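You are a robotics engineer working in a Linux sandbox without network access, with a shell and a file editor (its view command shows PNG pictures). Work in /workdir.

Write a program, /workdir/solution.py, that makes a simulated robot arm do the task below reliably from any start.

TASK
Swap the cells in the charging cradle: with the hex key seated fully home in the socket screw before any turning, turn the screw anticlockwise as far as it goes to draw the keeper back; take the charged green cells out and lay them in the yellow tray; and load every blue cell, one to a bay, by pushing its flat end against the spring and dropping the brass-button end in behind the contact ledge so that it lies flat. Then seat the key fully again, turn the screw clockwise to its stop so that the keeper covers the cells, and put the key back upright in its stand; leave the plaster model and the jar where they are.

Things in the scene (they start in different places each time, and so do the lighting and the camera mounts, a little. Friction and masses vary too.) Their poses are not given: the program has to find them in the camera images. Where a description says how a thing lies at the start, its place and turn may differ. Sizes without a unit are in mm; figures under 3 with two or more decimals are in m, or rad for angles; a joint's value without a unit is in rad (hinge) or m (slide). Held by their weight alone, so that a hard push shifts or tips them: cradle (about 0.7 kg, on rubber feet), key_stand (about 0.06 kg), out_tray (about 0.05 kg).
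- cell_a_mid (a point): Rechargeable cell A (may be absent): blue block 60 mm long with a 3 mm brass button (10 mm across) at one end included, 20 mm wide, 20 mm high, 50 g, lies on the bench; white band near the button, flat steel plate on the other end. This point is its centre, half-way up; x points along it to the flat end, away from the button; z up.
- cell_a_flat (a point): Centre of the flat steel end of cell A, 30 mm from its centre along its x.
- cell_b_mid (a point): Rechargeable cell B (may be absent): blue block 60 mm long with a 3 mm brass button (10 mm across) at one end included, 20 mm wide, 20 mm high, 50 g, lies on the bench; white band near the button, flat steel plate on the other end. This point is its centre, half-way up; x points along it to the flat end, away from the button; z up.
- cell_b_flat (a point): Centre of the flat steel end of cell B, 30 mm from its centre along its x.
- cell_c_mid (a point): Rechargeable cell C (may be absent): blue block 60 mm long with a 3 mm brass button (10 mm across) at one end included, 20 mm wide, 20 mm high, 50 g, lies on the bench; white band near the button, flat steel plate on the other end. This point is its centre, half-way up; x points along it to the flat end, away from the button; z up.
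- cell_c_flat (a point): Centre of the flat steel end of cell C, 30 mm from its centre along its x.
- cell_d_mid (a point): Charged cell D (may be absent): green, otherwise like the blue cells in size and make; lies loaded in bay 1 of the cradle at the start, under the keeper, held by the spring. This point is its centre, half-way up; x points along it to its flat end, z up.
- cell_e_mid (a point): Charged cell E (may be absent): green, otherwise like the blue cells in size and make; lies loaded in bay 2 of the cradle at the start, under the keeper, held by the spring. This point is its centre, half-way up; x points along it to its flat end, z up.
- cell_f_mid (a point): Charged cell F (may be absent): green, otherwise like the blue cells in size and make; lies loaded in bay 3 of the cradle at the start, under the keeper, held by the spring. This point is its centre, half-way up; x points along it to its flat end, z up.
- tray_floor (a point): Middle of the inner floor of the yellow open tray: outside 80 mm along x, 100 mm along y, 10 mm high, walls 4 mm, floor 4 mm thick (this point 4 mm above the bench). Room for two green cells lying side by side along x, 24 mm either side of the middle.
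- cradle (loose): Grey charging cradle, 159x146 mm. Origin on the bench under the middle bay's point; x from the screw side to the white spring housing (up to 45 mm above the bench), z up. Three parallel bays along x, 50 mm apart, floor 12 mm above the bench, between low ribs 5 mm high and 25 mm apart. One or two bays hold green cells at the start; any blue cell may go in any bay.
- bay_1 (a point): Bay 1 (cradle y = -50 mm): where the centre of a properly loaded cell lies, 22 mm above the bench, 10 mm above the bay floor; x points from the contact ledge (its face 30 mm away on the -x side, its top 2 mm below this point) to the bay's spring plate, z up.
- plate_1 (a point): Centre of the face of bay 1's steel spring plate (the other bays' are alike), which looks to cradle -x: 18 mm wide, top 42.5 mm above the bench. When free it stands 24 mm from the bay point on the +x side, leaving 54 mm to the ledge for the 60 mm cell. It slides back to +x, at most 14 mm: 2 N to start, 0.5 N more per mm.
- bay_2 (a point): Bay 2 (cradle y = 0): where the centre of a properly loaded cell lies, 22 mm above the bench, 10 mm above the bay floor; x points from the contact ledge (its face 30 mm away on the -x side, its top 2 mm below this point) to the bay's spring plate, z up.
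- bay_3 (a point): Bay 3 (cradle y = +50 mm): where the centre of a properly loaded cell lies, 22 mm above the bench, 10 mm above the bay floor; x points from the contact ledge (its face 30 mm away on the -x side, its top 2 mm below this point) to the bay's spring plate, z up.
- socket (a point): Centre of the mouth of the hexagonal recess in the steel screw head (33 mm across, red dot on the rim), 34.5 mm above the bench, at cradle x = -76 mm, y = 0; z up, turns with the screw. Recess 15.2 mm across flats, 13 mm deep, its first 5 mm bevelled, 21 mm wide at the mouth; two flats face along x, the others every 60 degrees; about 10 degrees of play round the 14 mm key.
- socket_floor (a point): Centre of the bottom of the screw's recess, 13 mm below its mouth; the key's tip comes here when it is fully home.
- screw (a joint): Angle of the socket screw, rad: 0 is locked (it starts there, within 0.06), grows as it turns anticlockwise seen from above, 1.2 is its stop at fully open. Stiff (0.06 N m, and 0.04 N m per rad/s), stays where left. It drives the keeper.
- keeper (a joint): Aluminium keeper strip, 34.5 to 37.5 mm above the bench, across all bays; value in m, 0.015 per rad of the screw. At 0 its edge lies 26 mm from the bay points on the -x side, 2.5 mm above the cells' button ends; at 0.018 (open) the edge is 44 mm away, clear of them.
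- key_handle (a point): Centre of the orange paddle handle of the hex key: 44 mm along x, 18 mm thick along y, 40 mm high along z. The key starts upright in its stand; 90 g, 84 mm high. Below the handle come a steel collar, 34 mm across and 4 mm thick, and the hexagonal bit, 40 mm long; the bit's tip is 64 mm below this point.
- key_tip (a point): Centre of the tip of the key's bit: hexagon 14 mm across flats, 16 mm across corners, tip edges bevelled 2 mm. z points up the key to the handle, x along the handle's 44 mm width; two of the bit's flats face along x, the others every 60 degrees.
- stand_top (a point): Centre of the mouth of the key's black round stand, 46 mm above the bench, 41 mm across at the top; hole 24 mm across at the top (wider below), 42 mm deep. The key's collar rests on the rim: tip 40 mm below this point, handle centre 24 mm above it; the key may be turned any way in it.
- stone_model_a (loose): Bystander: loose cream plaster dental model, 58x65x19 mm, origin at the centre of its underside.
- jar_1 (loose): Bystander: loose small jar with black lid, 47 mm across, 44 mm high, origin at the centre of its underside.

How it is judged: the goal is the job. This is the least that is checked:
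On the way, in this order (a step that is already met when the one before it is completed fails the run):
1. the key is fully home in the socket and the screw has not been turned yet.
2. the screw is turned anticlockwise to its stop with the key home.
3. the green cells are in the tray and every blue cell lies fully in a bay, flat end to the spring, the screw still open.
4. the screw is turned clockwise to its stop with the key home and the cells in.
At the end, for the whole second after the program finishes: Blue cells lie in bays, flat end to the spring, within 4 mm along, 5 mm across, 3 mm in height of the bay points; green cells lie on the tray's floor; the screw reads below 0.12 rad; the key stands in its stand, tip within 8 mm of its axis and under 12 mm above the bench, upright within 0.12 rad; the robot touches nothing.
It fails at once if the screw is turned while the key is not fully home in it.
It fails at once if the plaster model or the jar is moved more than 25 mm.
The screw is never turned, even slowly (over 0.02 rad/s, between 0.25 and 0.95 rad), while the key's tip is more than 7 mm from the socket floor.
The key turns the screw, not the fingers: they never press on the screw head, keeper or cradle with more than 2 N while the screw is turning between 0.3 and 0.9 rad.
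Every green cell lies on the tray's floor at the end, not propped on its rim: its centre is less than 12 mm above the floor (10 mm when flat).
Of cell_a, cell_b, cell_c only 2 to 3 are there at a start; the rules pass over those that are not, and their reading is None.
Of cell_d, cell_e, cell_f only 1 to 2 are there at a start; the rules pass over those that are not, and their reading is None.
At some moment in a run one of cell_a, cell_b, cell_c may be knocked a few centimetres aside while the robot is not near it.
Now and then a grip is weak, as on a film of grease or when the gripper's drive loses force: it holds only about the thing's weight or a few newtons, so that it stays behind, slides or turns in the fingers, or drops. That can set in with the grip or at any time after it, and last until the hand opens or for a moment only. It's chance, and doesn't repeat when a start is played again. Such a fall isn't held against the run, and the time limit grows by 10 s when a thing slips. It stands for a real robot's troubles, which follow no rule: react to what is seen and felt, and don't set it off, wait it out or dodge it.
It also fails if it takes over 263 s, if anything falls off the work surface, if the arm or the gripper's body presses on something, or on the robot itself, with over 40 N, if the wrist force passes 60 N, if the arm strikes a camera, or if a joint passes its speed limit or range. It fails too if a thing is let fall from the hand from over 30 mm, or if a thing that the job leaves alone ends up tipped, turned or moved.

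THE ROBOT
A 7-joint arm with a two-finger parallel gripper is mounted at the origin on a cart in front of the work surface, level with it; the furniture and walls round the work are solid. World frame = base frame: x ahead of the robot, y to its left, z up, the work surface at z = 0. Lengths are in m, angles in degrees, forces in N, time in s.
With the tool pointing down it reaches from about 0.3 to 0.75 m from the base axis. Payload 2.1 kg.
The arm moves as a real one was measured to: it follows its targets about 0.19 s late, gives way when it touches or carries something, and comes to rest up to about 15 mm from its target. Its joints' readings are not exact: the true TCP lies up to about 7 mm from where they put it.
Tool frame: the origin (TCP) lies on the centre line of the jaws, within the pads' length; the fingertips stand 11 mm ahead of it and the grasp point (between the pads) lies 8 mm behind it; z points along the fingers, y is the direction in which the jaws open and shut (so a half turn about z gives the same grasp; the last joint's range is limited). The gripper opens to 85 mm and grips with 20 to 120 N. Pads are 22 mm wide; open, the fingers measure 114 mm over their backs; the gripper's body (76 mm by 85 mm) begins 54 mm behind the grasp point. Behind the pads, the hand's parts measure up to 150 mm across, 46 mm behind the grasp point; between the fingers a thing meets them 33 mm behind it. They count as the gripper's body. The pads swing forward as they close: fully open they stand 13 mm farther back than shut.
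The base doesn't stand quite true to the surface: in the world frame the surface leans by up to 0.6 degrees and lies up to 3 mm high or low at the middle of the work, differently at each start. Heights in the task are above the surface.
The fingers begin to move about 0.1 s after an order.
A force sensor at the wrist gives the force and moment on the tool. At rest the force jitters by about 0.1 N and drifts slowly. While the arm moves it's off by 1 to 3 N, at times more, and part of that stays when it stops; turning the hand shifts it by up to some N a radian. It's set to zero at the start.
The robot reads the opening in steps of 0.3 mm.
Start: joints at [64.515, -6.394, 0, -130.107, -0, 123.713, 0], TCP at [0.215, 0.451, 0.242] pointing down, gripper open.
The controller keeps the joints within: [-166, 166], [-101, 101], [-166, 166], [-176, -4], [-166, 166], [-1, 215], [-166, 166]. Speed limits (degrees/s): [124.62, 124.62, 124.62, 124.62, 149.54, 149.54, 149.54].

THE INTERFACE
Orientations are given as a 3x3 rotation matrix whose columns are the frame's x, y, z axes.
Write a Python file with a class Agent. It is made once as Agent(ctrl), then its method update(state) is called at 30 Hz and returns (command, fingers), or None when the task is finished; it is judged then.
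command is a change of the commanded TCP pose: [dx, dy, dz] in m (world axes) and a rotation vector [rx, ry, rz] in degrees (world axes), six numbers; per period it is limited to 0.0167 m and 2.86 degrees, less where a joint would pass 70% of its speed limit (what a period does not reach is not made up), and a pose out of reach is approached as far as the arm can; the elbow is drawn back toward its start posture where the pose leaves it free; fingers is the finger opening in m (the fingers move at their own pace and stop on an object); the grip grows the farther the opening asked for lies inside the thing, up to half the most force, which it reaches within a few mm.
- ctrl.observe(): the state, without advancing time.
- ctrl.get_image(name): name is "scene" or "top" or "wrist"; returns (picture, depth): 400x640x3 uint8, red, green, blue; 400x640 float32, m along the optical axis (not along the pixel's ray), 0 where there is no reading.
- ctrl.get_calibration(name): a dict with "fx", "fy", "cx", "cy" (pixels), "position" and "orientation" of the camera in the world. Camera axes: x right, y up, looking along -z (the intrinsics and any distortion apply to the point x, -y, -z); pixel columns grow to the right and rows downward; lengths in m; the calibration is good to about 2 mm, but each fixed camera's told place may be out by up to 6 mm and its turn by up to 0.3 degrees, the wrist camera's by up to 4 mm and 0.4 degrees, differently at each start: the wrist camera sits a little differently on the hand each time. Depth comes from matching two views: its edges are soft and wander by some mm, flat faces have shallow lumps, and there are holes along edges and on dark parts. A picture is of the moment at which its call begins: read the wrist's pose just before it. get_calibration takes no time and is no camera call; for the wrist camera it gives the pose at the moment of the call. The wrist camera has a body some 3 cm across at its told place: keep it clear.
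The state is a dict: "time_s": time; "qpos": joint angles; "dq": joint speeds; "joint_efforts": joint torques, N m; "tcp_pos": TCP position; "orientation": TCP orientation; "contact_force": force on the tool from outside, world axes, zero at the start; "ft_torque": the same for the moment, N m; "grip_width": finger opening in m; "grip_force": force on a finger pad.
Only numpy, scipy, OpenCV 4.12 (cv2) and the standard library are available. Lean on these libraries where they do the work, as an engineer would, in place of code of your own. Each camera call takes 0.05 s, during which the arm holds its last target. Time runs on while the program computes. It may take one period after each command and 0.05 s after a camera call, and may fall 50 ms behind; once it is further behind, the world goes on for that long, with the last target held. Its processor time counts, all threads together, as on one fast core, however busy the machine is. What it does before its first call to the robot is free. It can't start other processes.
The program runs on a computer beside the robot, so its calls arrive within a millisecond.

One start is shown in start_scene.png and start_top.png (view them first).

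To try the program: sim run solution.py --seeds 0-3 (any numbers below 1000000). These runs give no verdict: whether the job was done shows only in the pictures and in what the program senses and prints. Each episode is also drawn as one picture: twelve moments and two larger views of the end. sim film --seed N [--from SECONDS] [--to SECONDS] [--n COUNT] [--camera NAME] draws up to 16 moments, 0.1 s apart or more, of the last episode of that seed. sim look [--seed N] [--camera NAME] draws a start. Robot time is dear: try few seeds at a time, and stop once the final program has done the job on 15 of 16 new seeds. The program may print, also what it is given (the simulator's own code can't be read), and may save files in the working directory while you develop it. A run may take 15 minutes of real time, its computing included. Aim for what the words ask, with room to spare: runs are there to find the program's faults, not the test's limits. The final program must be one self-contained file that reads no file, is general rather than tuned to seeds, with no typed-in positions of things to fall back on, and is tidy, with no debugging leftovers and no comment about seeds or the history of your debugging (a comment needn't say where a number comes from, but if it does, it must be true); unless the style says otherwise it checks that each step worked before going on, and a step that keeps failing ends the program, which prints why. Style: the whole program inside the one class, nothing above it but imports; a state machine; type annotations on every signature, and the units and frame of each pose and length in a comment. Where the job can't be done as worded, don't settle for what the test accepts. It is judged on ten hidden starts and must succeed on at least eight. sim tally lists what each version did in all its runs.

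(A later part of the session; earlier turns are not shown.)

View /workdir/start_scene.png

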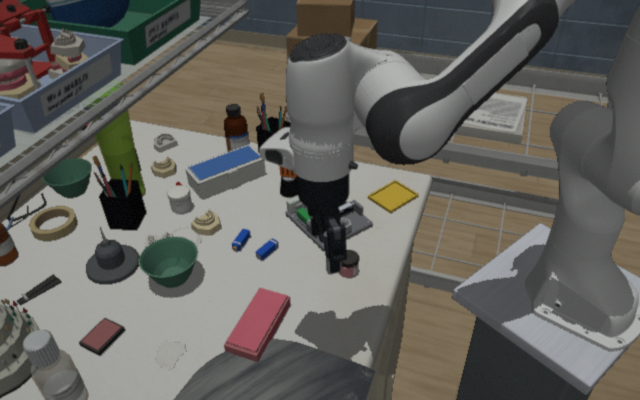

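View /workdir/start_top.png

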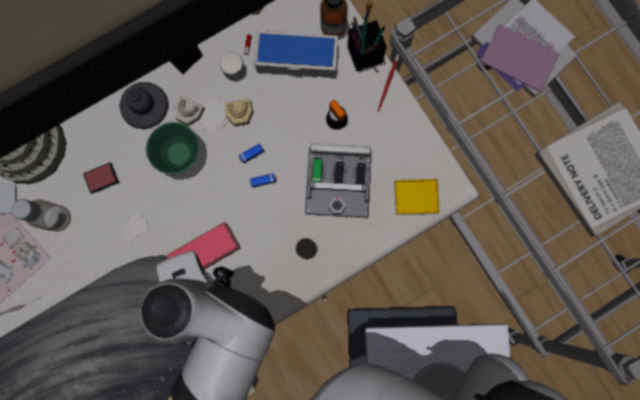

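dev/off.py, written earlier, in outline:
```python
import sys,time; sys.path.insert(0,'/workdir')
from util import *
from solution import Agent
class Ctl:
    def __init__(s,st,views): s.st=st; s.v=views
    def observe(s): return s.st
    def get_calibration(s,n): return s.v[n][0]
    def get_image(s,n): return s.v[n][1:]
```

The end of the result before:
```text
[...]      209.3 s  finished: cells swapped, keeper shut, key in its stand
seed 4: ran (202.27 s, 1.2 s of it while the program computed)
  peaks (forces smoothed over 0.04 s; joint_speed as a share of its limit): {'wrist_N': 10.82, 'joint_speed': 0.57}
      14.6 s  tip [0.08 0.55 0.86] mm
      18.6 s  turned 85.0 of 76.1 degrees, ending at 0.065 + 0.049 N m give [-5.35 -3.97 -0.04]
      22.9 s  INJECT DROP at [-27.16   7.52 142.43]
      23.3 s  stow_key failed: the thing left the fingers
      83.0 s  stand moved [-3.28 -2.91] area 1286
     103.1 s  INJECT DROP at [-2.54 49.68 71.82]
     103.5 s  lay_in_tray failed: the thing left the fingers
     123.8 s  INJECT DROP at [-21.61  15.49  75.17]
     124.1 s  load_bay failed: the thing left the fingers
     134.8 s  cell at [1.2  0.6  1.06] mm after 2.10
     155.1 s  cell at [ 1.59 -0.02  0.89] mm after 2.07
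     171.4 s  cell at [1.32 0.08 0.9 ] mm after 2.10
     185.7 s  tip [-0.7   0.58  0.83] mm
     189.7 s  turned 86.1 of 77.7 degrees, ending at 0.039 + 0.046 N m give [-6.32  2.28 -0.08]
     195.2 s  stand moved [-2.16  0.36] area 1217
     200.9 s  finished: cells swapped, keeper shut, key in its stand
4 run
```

```bash
cd /workdir && awk '/^seed 2: /,/^seed 3: /' out.txt | awk '$1>150 && $1<190' | cut -c1-130; cat dev/pv.py; cd dev; python3 pv.py 2 152 186
```

View /workdir/pics/b.png

```text
     150.1 s  hold [ 2.11  0.13 -0.15] n 272 grip 61
     151.1 s  hold [ 0.04 -0.03  0.  ] n 272 grip 61
     151.1 s  load_bay
     152.4 s  INJECT DROP at [-27.59  65.55  75.  ]
     152.8 s  load_bay failed: the thing left the fingers
     152.8 s  recover
     154.0 s  choose_cell
     154.9 s  cradle [497.79 181.14   0.64] -10.33 screw [1.2  1.18]
     154.9 s  pick_cell
     159.2 s  hold [ 2.87 -1.81 -2.11] n 277 grip 55
     159.8 s  hold [-0.17  0.24 -0.24] n 278 grip 55
     159.8 s  load_bay
     162.1 s  hold [ 0.03 -0.07 -0.3 ] n 279 grip 55
     167.2 s  cell at [10.24  0.28  3.  ] mm after 3.97
     169.4 s  cradle [501.84 180.51   0.62] -10.34 screw [1.2  1.18]
     169.4 s  load_bay failed: the cell does not lie flat in its bay
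     169.4 s  recover
     170.7 s  choose_cell
     171.5 s  cradle [502.03 180.65   0.66] -10.28 screw [1.2  1.19]
     171.5 s  pick_cell
     174.8 s  hold [-0.8  -0.32  0.24] n 289 grip 59
     177.1 s  hold [-0.17 -0.13  0.32] n 286 grip 58
     177.1 s  load_bay
     178.2 s  hold [-0.07  0.17  0.1 ] n 289 grip 58
     183.0 s  cell at [12.06  0.25  2.77] mm after 3.97
     185.3 s  cradle [506.33 179.75   0.65] -10.37 screw [1.2  1.19]
     185.3 s  load_bay failed: the cell does not lie flat in its bay
     185.3 s  recover
     186.5 s  choose_cell
     187.3 s  cradle [506.41 179.89   0.68] -10.20 screw [1.19 1.19]
     187.3 s  pick_cell
from util import *
import sys
S,P=load(sys.argv[1]); a,b=float(sys.argv[2]),float(sys.argv[3]); P=[p for p in P if a<=p[1]['time_s']<=b][:12]
T=[]
for p in P:
    im=p[3][...,::-1].copy(); cv2.putText(im,'%.1f'%p[1]['time_s'],(5,20),0,.6,(0,255,255),2); T.append(im)
    if len(sys.argv)>4: T.append(hm(p[2],p[4],0,.1))
while len(T)%3: T.append(T[0]*0)
cv2.imwrite('/workdir/pics/b.png',np.vstack([np.hstack(T[i:i+3]) for i in range(0,len(T),3)]))
```

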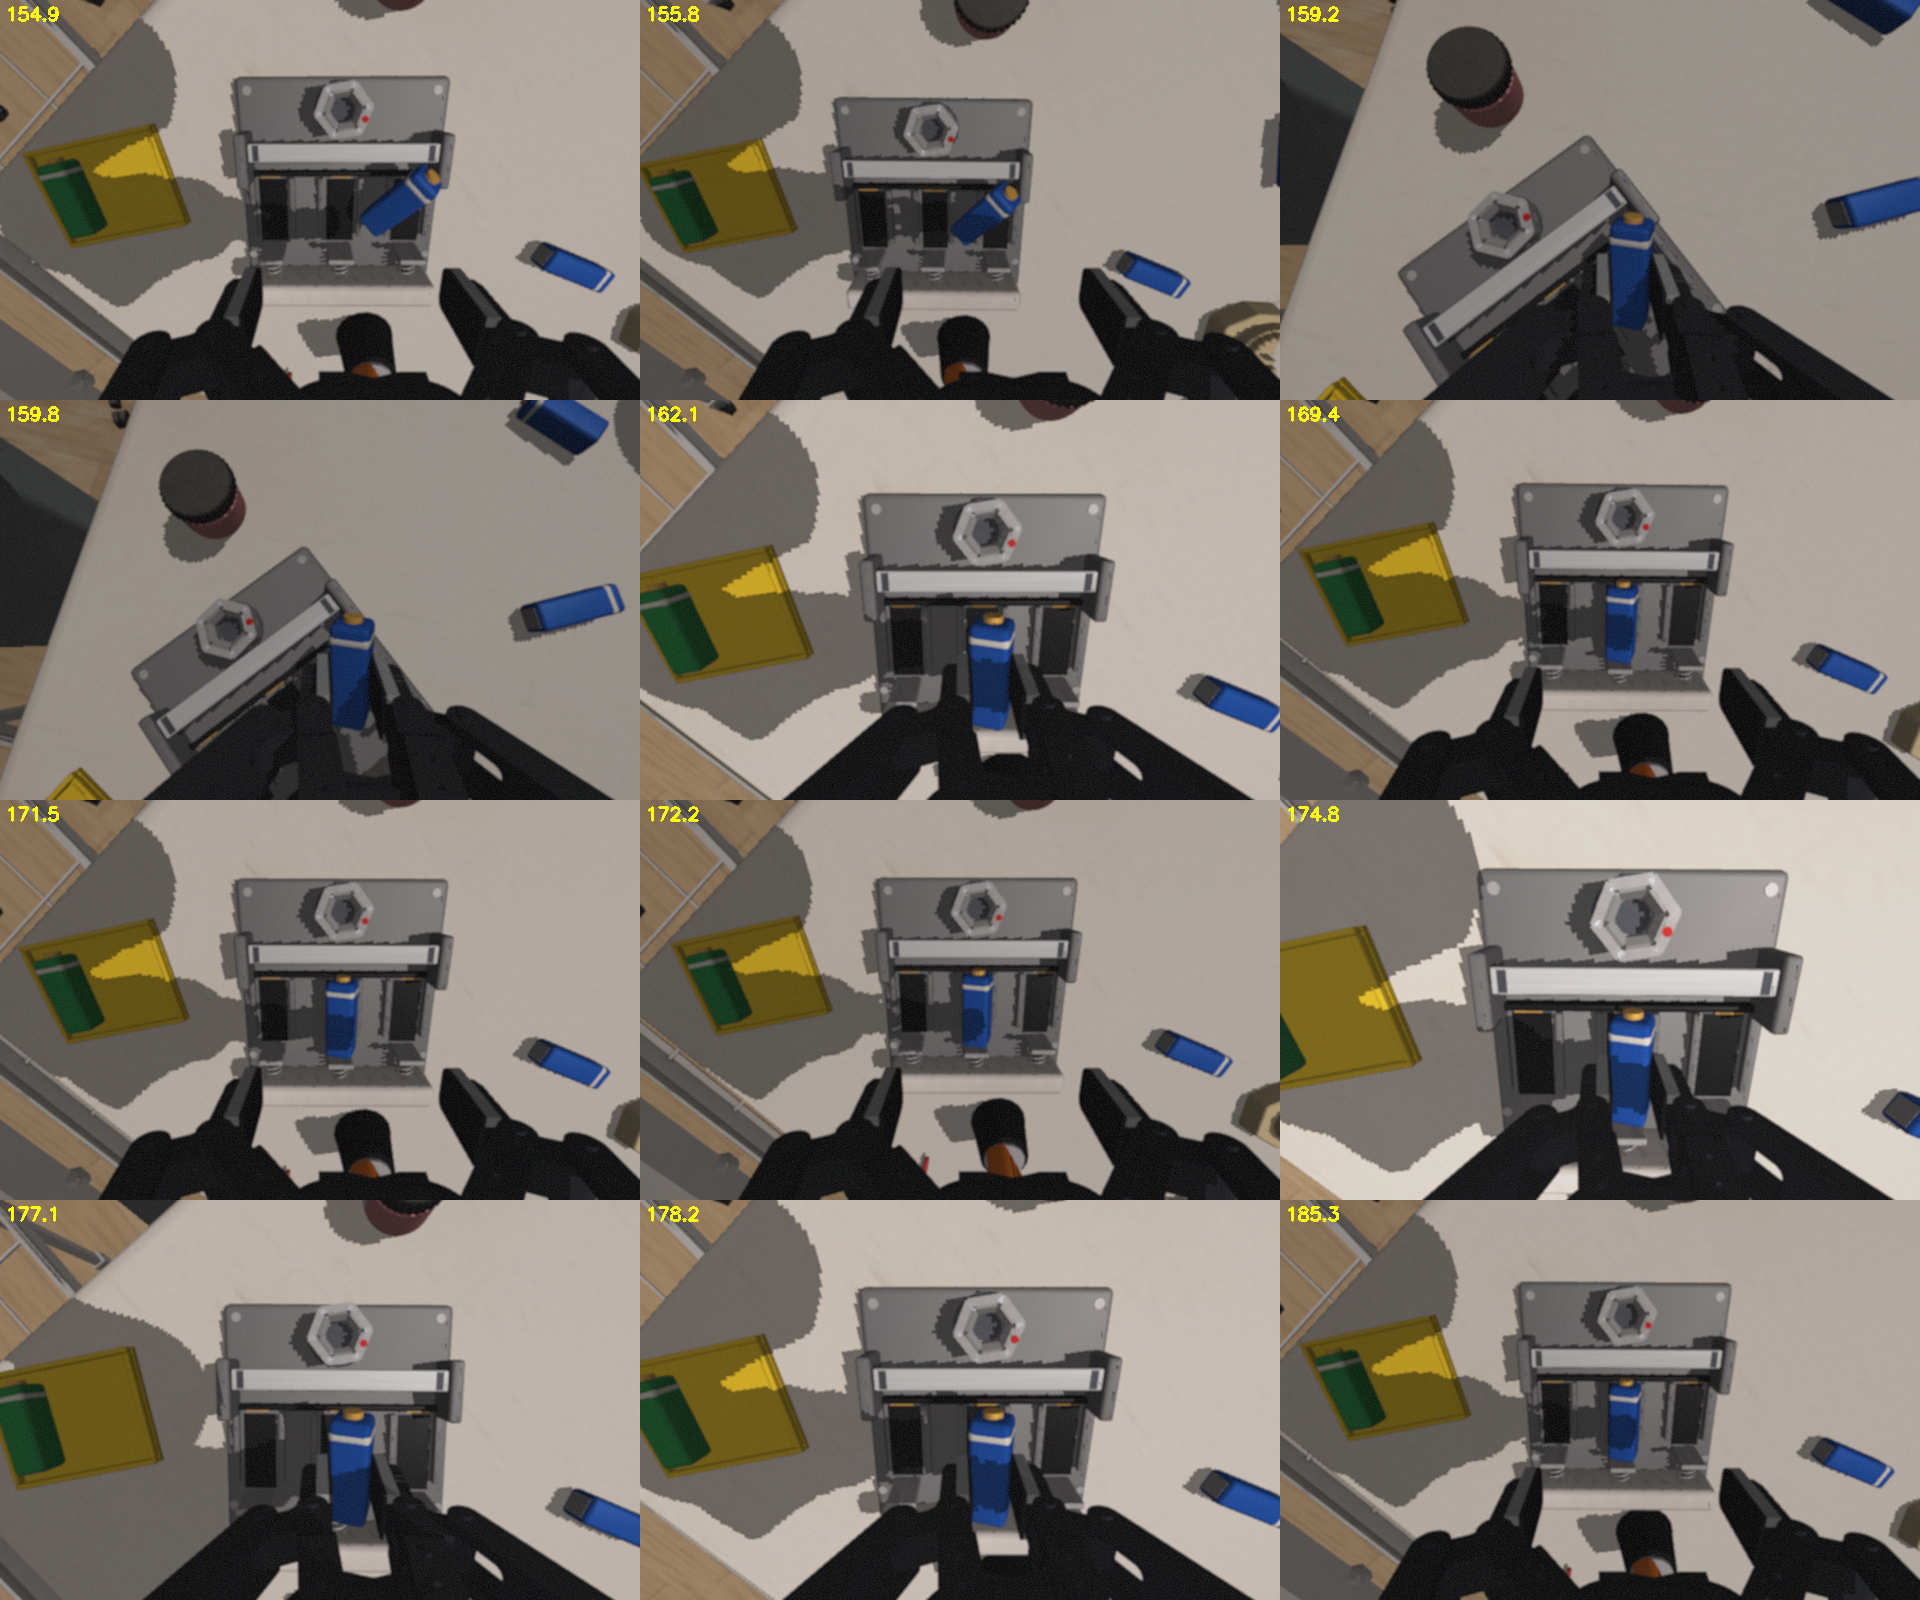

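```bash
cd /workdir/dev && cat > a15.py <<'E'
from off import *
for seed in(1,2,3,4,5,6):
  S,P=load(seed); print(seed,[(round(p[1]['time_s']),p[5]['carried'][0],round(p[1]['grip_width']*1e3,1),round(p[1]['grip_force'])) for p in P if p[5]['carried'] in('blue','green')])
S,P=load(2)
for cam,st,cal,im,dep,ex in [p for p in P if 154<p[1]['time_s']<190 and not p[5]['carried']]:
    a=Agent(Ctl(st,{cam:(cal,im,dep)})); a.__dict__.update(ex); v=a._look()
    for c in a._find_cells(v,'blue'): print(round(st['time_s'],1),pp(c),'roll',np.degrees(np.arcsin(c[2,1])).round(1),a._from_seat(c)[:3,3]*1e3,a._is_loaded(c))
E
python3 a15.py;  python3 pv.py 1 10 84;cd ..; awk '/^seed 1: /,/^seed 2: /' out.txt | awk '$1>9 && $1<95' | cut -c1-130
```

View /workdir/pics/b.png

```text
1 [(126, 'g', 18.4, 59), (128, 'g', 18.4, 59), (137, 'g', 18.1, 60), (138, 'g', 18.1, 60), (140, 'g', 18.1, 60), (150, 'b', 18.4, 61), (151, 'b', 18.4, 61), (152, 'b', 18.4, 61), (158, 'b', 18.4, 59), (159, 'b', 18.4, 59), (160, 'b', 18.4, 59), (171, 'b', 18.1, 60), (172, 'b', 19.9, 7), (182, 'b', 18.4, 61), (183, 'b', 19.9, 2), (193, 'b', 18.4, 61), (194, 'b', 18.4, 61), (196, 'b', 18.4, 61)]
2 [(117, 'g', 18.4, 59), (120, 'g', 18.4, 59), (127, 'g', 17.7, 60), (128, 'g', 17.7, 60), (130, 'g', 17.7, 60), (139, 'b', 18.4, 61), (140, 'b', 18.4, 61), (150, 'b', 18.4, 61), (151, 'b', 18.4, 61), (159, 'b', 19.6, 55), (160, 'b', 19.6, 55), (162, 'b', 19.6, 55), (175, 'b', 19.9, 59), (177, 'b', 19.9, 58), (178, 'b', 19.9, 58), (191, 'b', 19.6, 58), (194, 'b', 19.6, 57), (195, 'b', 19.6, 57), (207, 'b', 19.6, 57), (209, 'b', 19.6, 57), (210, 'b', 19.6, 57)]
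3 [(88, 'g', 18.4, 59), (90, 'g', 18.4, 59), (98, 'g', 18.4, 59), (98, 'g', 18.4, 59), (101, 'g', 18.4, 59), (111, 'g', 18.4, 59), (113, 'g', 18.4, 62), (120, 'g', 18.4, 59), (121, 'g', 18.4, 59), (124, 'g', 18.4, 59), (134, 'b', 18.4, 61), (134, 'b', 18.4, 61), (144, 'b', 18.4, 61), (145, 'b', 18.4, 61), (158, 'b', 18.4, 61), (159, 'b', 18.4, 61), (163, 'b', 18.4, 61), (174, 'b', 18.4, 60), (175, 'b', 18.4, 60), (177, 'b', 18.4, 61)]
4 [(100, 'g', 18.4, 59), (103, 'g', 18.4, 59), (109, 'g', 18.4, 59), (110, 'g', 18.4, 59), (112, 'g', 18.4, 59), (122, 'b', 18.4, 61), (123, 'b', 18.4, 61), (130, 'b', 18.4, 59), (130, 'b', 18.4, 59), (132, 'b', 18.4, 59), (145, 'b', 18.4, 62), (146, 'b', 18.4, 61), (152, 'b', 18.4, 61), (164, 'b', 18.4, 61), (165, 'b', 18.4, 61), (168, 'b', 18.4, 61)]
5 [(37, 'g', 18.4, 59), (39, 'g', 18.4, 59), (41, 'g', 18.4, 59), (52, 'b', 18.4, 61), (53, 'b', 18.4, 61), (55, 'b', 18.4, 61), (66, 'b', 18.4, 61), (66, 'b', 18.4, 61), (70, 'b', 18.4, 61), (80, 'b', 18.4, 61), (81, 'b', 18.4, 61), (83, 'b', 18.4, 61)]
6 [(45, 'g', 18.4, 59), (47, 'g', 18.1, 62), (54, 'g', 18.4, 59), (55, 'g', 18.4, 59), (57, 'g', 18.4, 59), (65, 'g', 18.4, 59), (68, 'g', 18.4, 59), (70, 'g', 18.4, 59), (79, 'b', 18.4, 61), (79, 'b', 18.4, 61), (89, 'b', 18.4, 61), (90, 'b', 18.4, 61), (95, 'b', 18.4, 61), (109, 'b', 18.4, 61), (110, 'b', 18.4, 61), (114, 'b', 18.4, 61), (127, 'b', 18.4, 61), (128, 'b', 18.4, 61), (130, 'b', 18.4, 61)]
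154.9 [488.2 220.6  37.2] yaw -46.3 tilt 31.7 roll 15.0 [-17.2245 -12.3789  14.4814] False
154.9 [580.3 359.6  13.8] yaw -121.7 tilt 1.1 roll 0.6 [ 48.2558 140.5384 -11.6384] False
155.8 [487.7 221.1  37.7] yaw -47.2 tilt 31.4 roll 15.5 [-18.0107 -12.0639  14.8904] False
155.8 [580.  359.4  14.2] yaw -122.8 tilt 1.1 roll 0.5 [ 47.5784 140.2466 -11.3923] False
169.4 [500.8 181.5  26.2] yaw -9.8 tilt 18.5 roll 18.5 [1.7873 1.2163 3.5502] False
169.4 [580.1 359.3  13.6] yaw -122.1 tilt 1.1 roll 0.5 [ 47.7442 140.2148 -11.9615] False
171.5 [500.8 181.6  26.2] yaw -9.6 tilt 18.6 roll 18.6 [-2.3858  1.1936  3.5425] False
171.5 [580.6 359.6  13.7] yaw -122.2 tilt 1.1 roll 0.6 [ 44.0297 140.4838 -11.747 ] False
172.2 [501.  181.6  26.2] yaw -10.0 tilt 18.2 roll 18.2 [-2.3208  0.999   3.5274] False
172.2 [580.5 359.5  13.6] yaw -121.7 tilt 1.1 roll 0.6 [ 43.9997 140.1017 -11.7823] False
185.3 [505.5 181.1  26.2] yaw -9.5 tilt 17.0 roll 17.0 [2.2339 1.355  3.4362] False
185.3 [580.  358.   13.7] yaw -120.7 tilt 1.1 roll 0.6 [ 43.7627 138.5358 -11.7266] False
187.3 [505.4 181.1  26.2] yaw -9.6 tilt 17.9 roll 17.9 [-2.2886  1.4127  3.5358] False
187.3 [580.5 359.6  13.8] yaw -121.7 tilt 1.1 roll 0.6 [ 39.2431 140.3389 -11.5728] False
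188.1 [505.4 180.8  26.1] yaw -9.5 tilt 19.0 roll 19.0 [-2.2403  1.053   3.4348] False
188.1 [580.2 357.6  13.7] yaw -120.6 tilt 1.1 roll 0.6 [ 39.8827 138.1137 -11.6783] False
       9.9 s  hold [ 0.03  0.03 -0.08] n 296 grip 58
       9.9 s  inspect_screw
      10.3 s  INJECT DROP at [144.87 -85.65 136.95]
      10.7 s  inspect_screw failed: the thing left the fingers
      10.7 s  recover
      10.7 s  fetch_key
      12.9 s  raise_key
      18.4 s  raise_key failed: the hand met an obstacle
      18.4 s  recover
      19.6 s  fetch_key
      22.3 s  raise_key
      27.7 s  raise_key failed: the hand met an obstacle
      27.7 s  recover
      28.9 s  fetch_key
      31.6 s  raise_key
      37.0 s  raise_key failed: the hand met an obstacle
      37.0 s  recover
      38.2 s  fetch_key
      41.0 s  raise_key
      46.4 s  raise_key failed: the hand met an obstacle
      46.4 s  recover
      47.6 s  fetch_key
      50.3 s  raise_key
      58.4 s  hold [-0.06 -0.06 -0.49] n 292 grip 60
      59.6 s  hold [-0.01  0.19 -0.62] n 287 grip 61
      65.8 s  fetch_key
      68.1 s  raise_key
      75.6 s  hold [-1.    0.58 -0.23] n 293 grip 62
      77.3 s  hold [-0.01  0.03 -0.15] n 291 grip 62
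      77.3 s  stow_key
      83.3 s  hold [-0.2   0.02  0.02] n 298 grip 62
      83.3 s  stand moved [-4.19 -2.14] area 1305
      84.0 s  hold [-0.01 -0.02 -0.59] n 298 grip 62
      86.5 s  hold [-0.06 -0.21 -0.31] n 293 grip 62
      92.3 s  fetch_key
```

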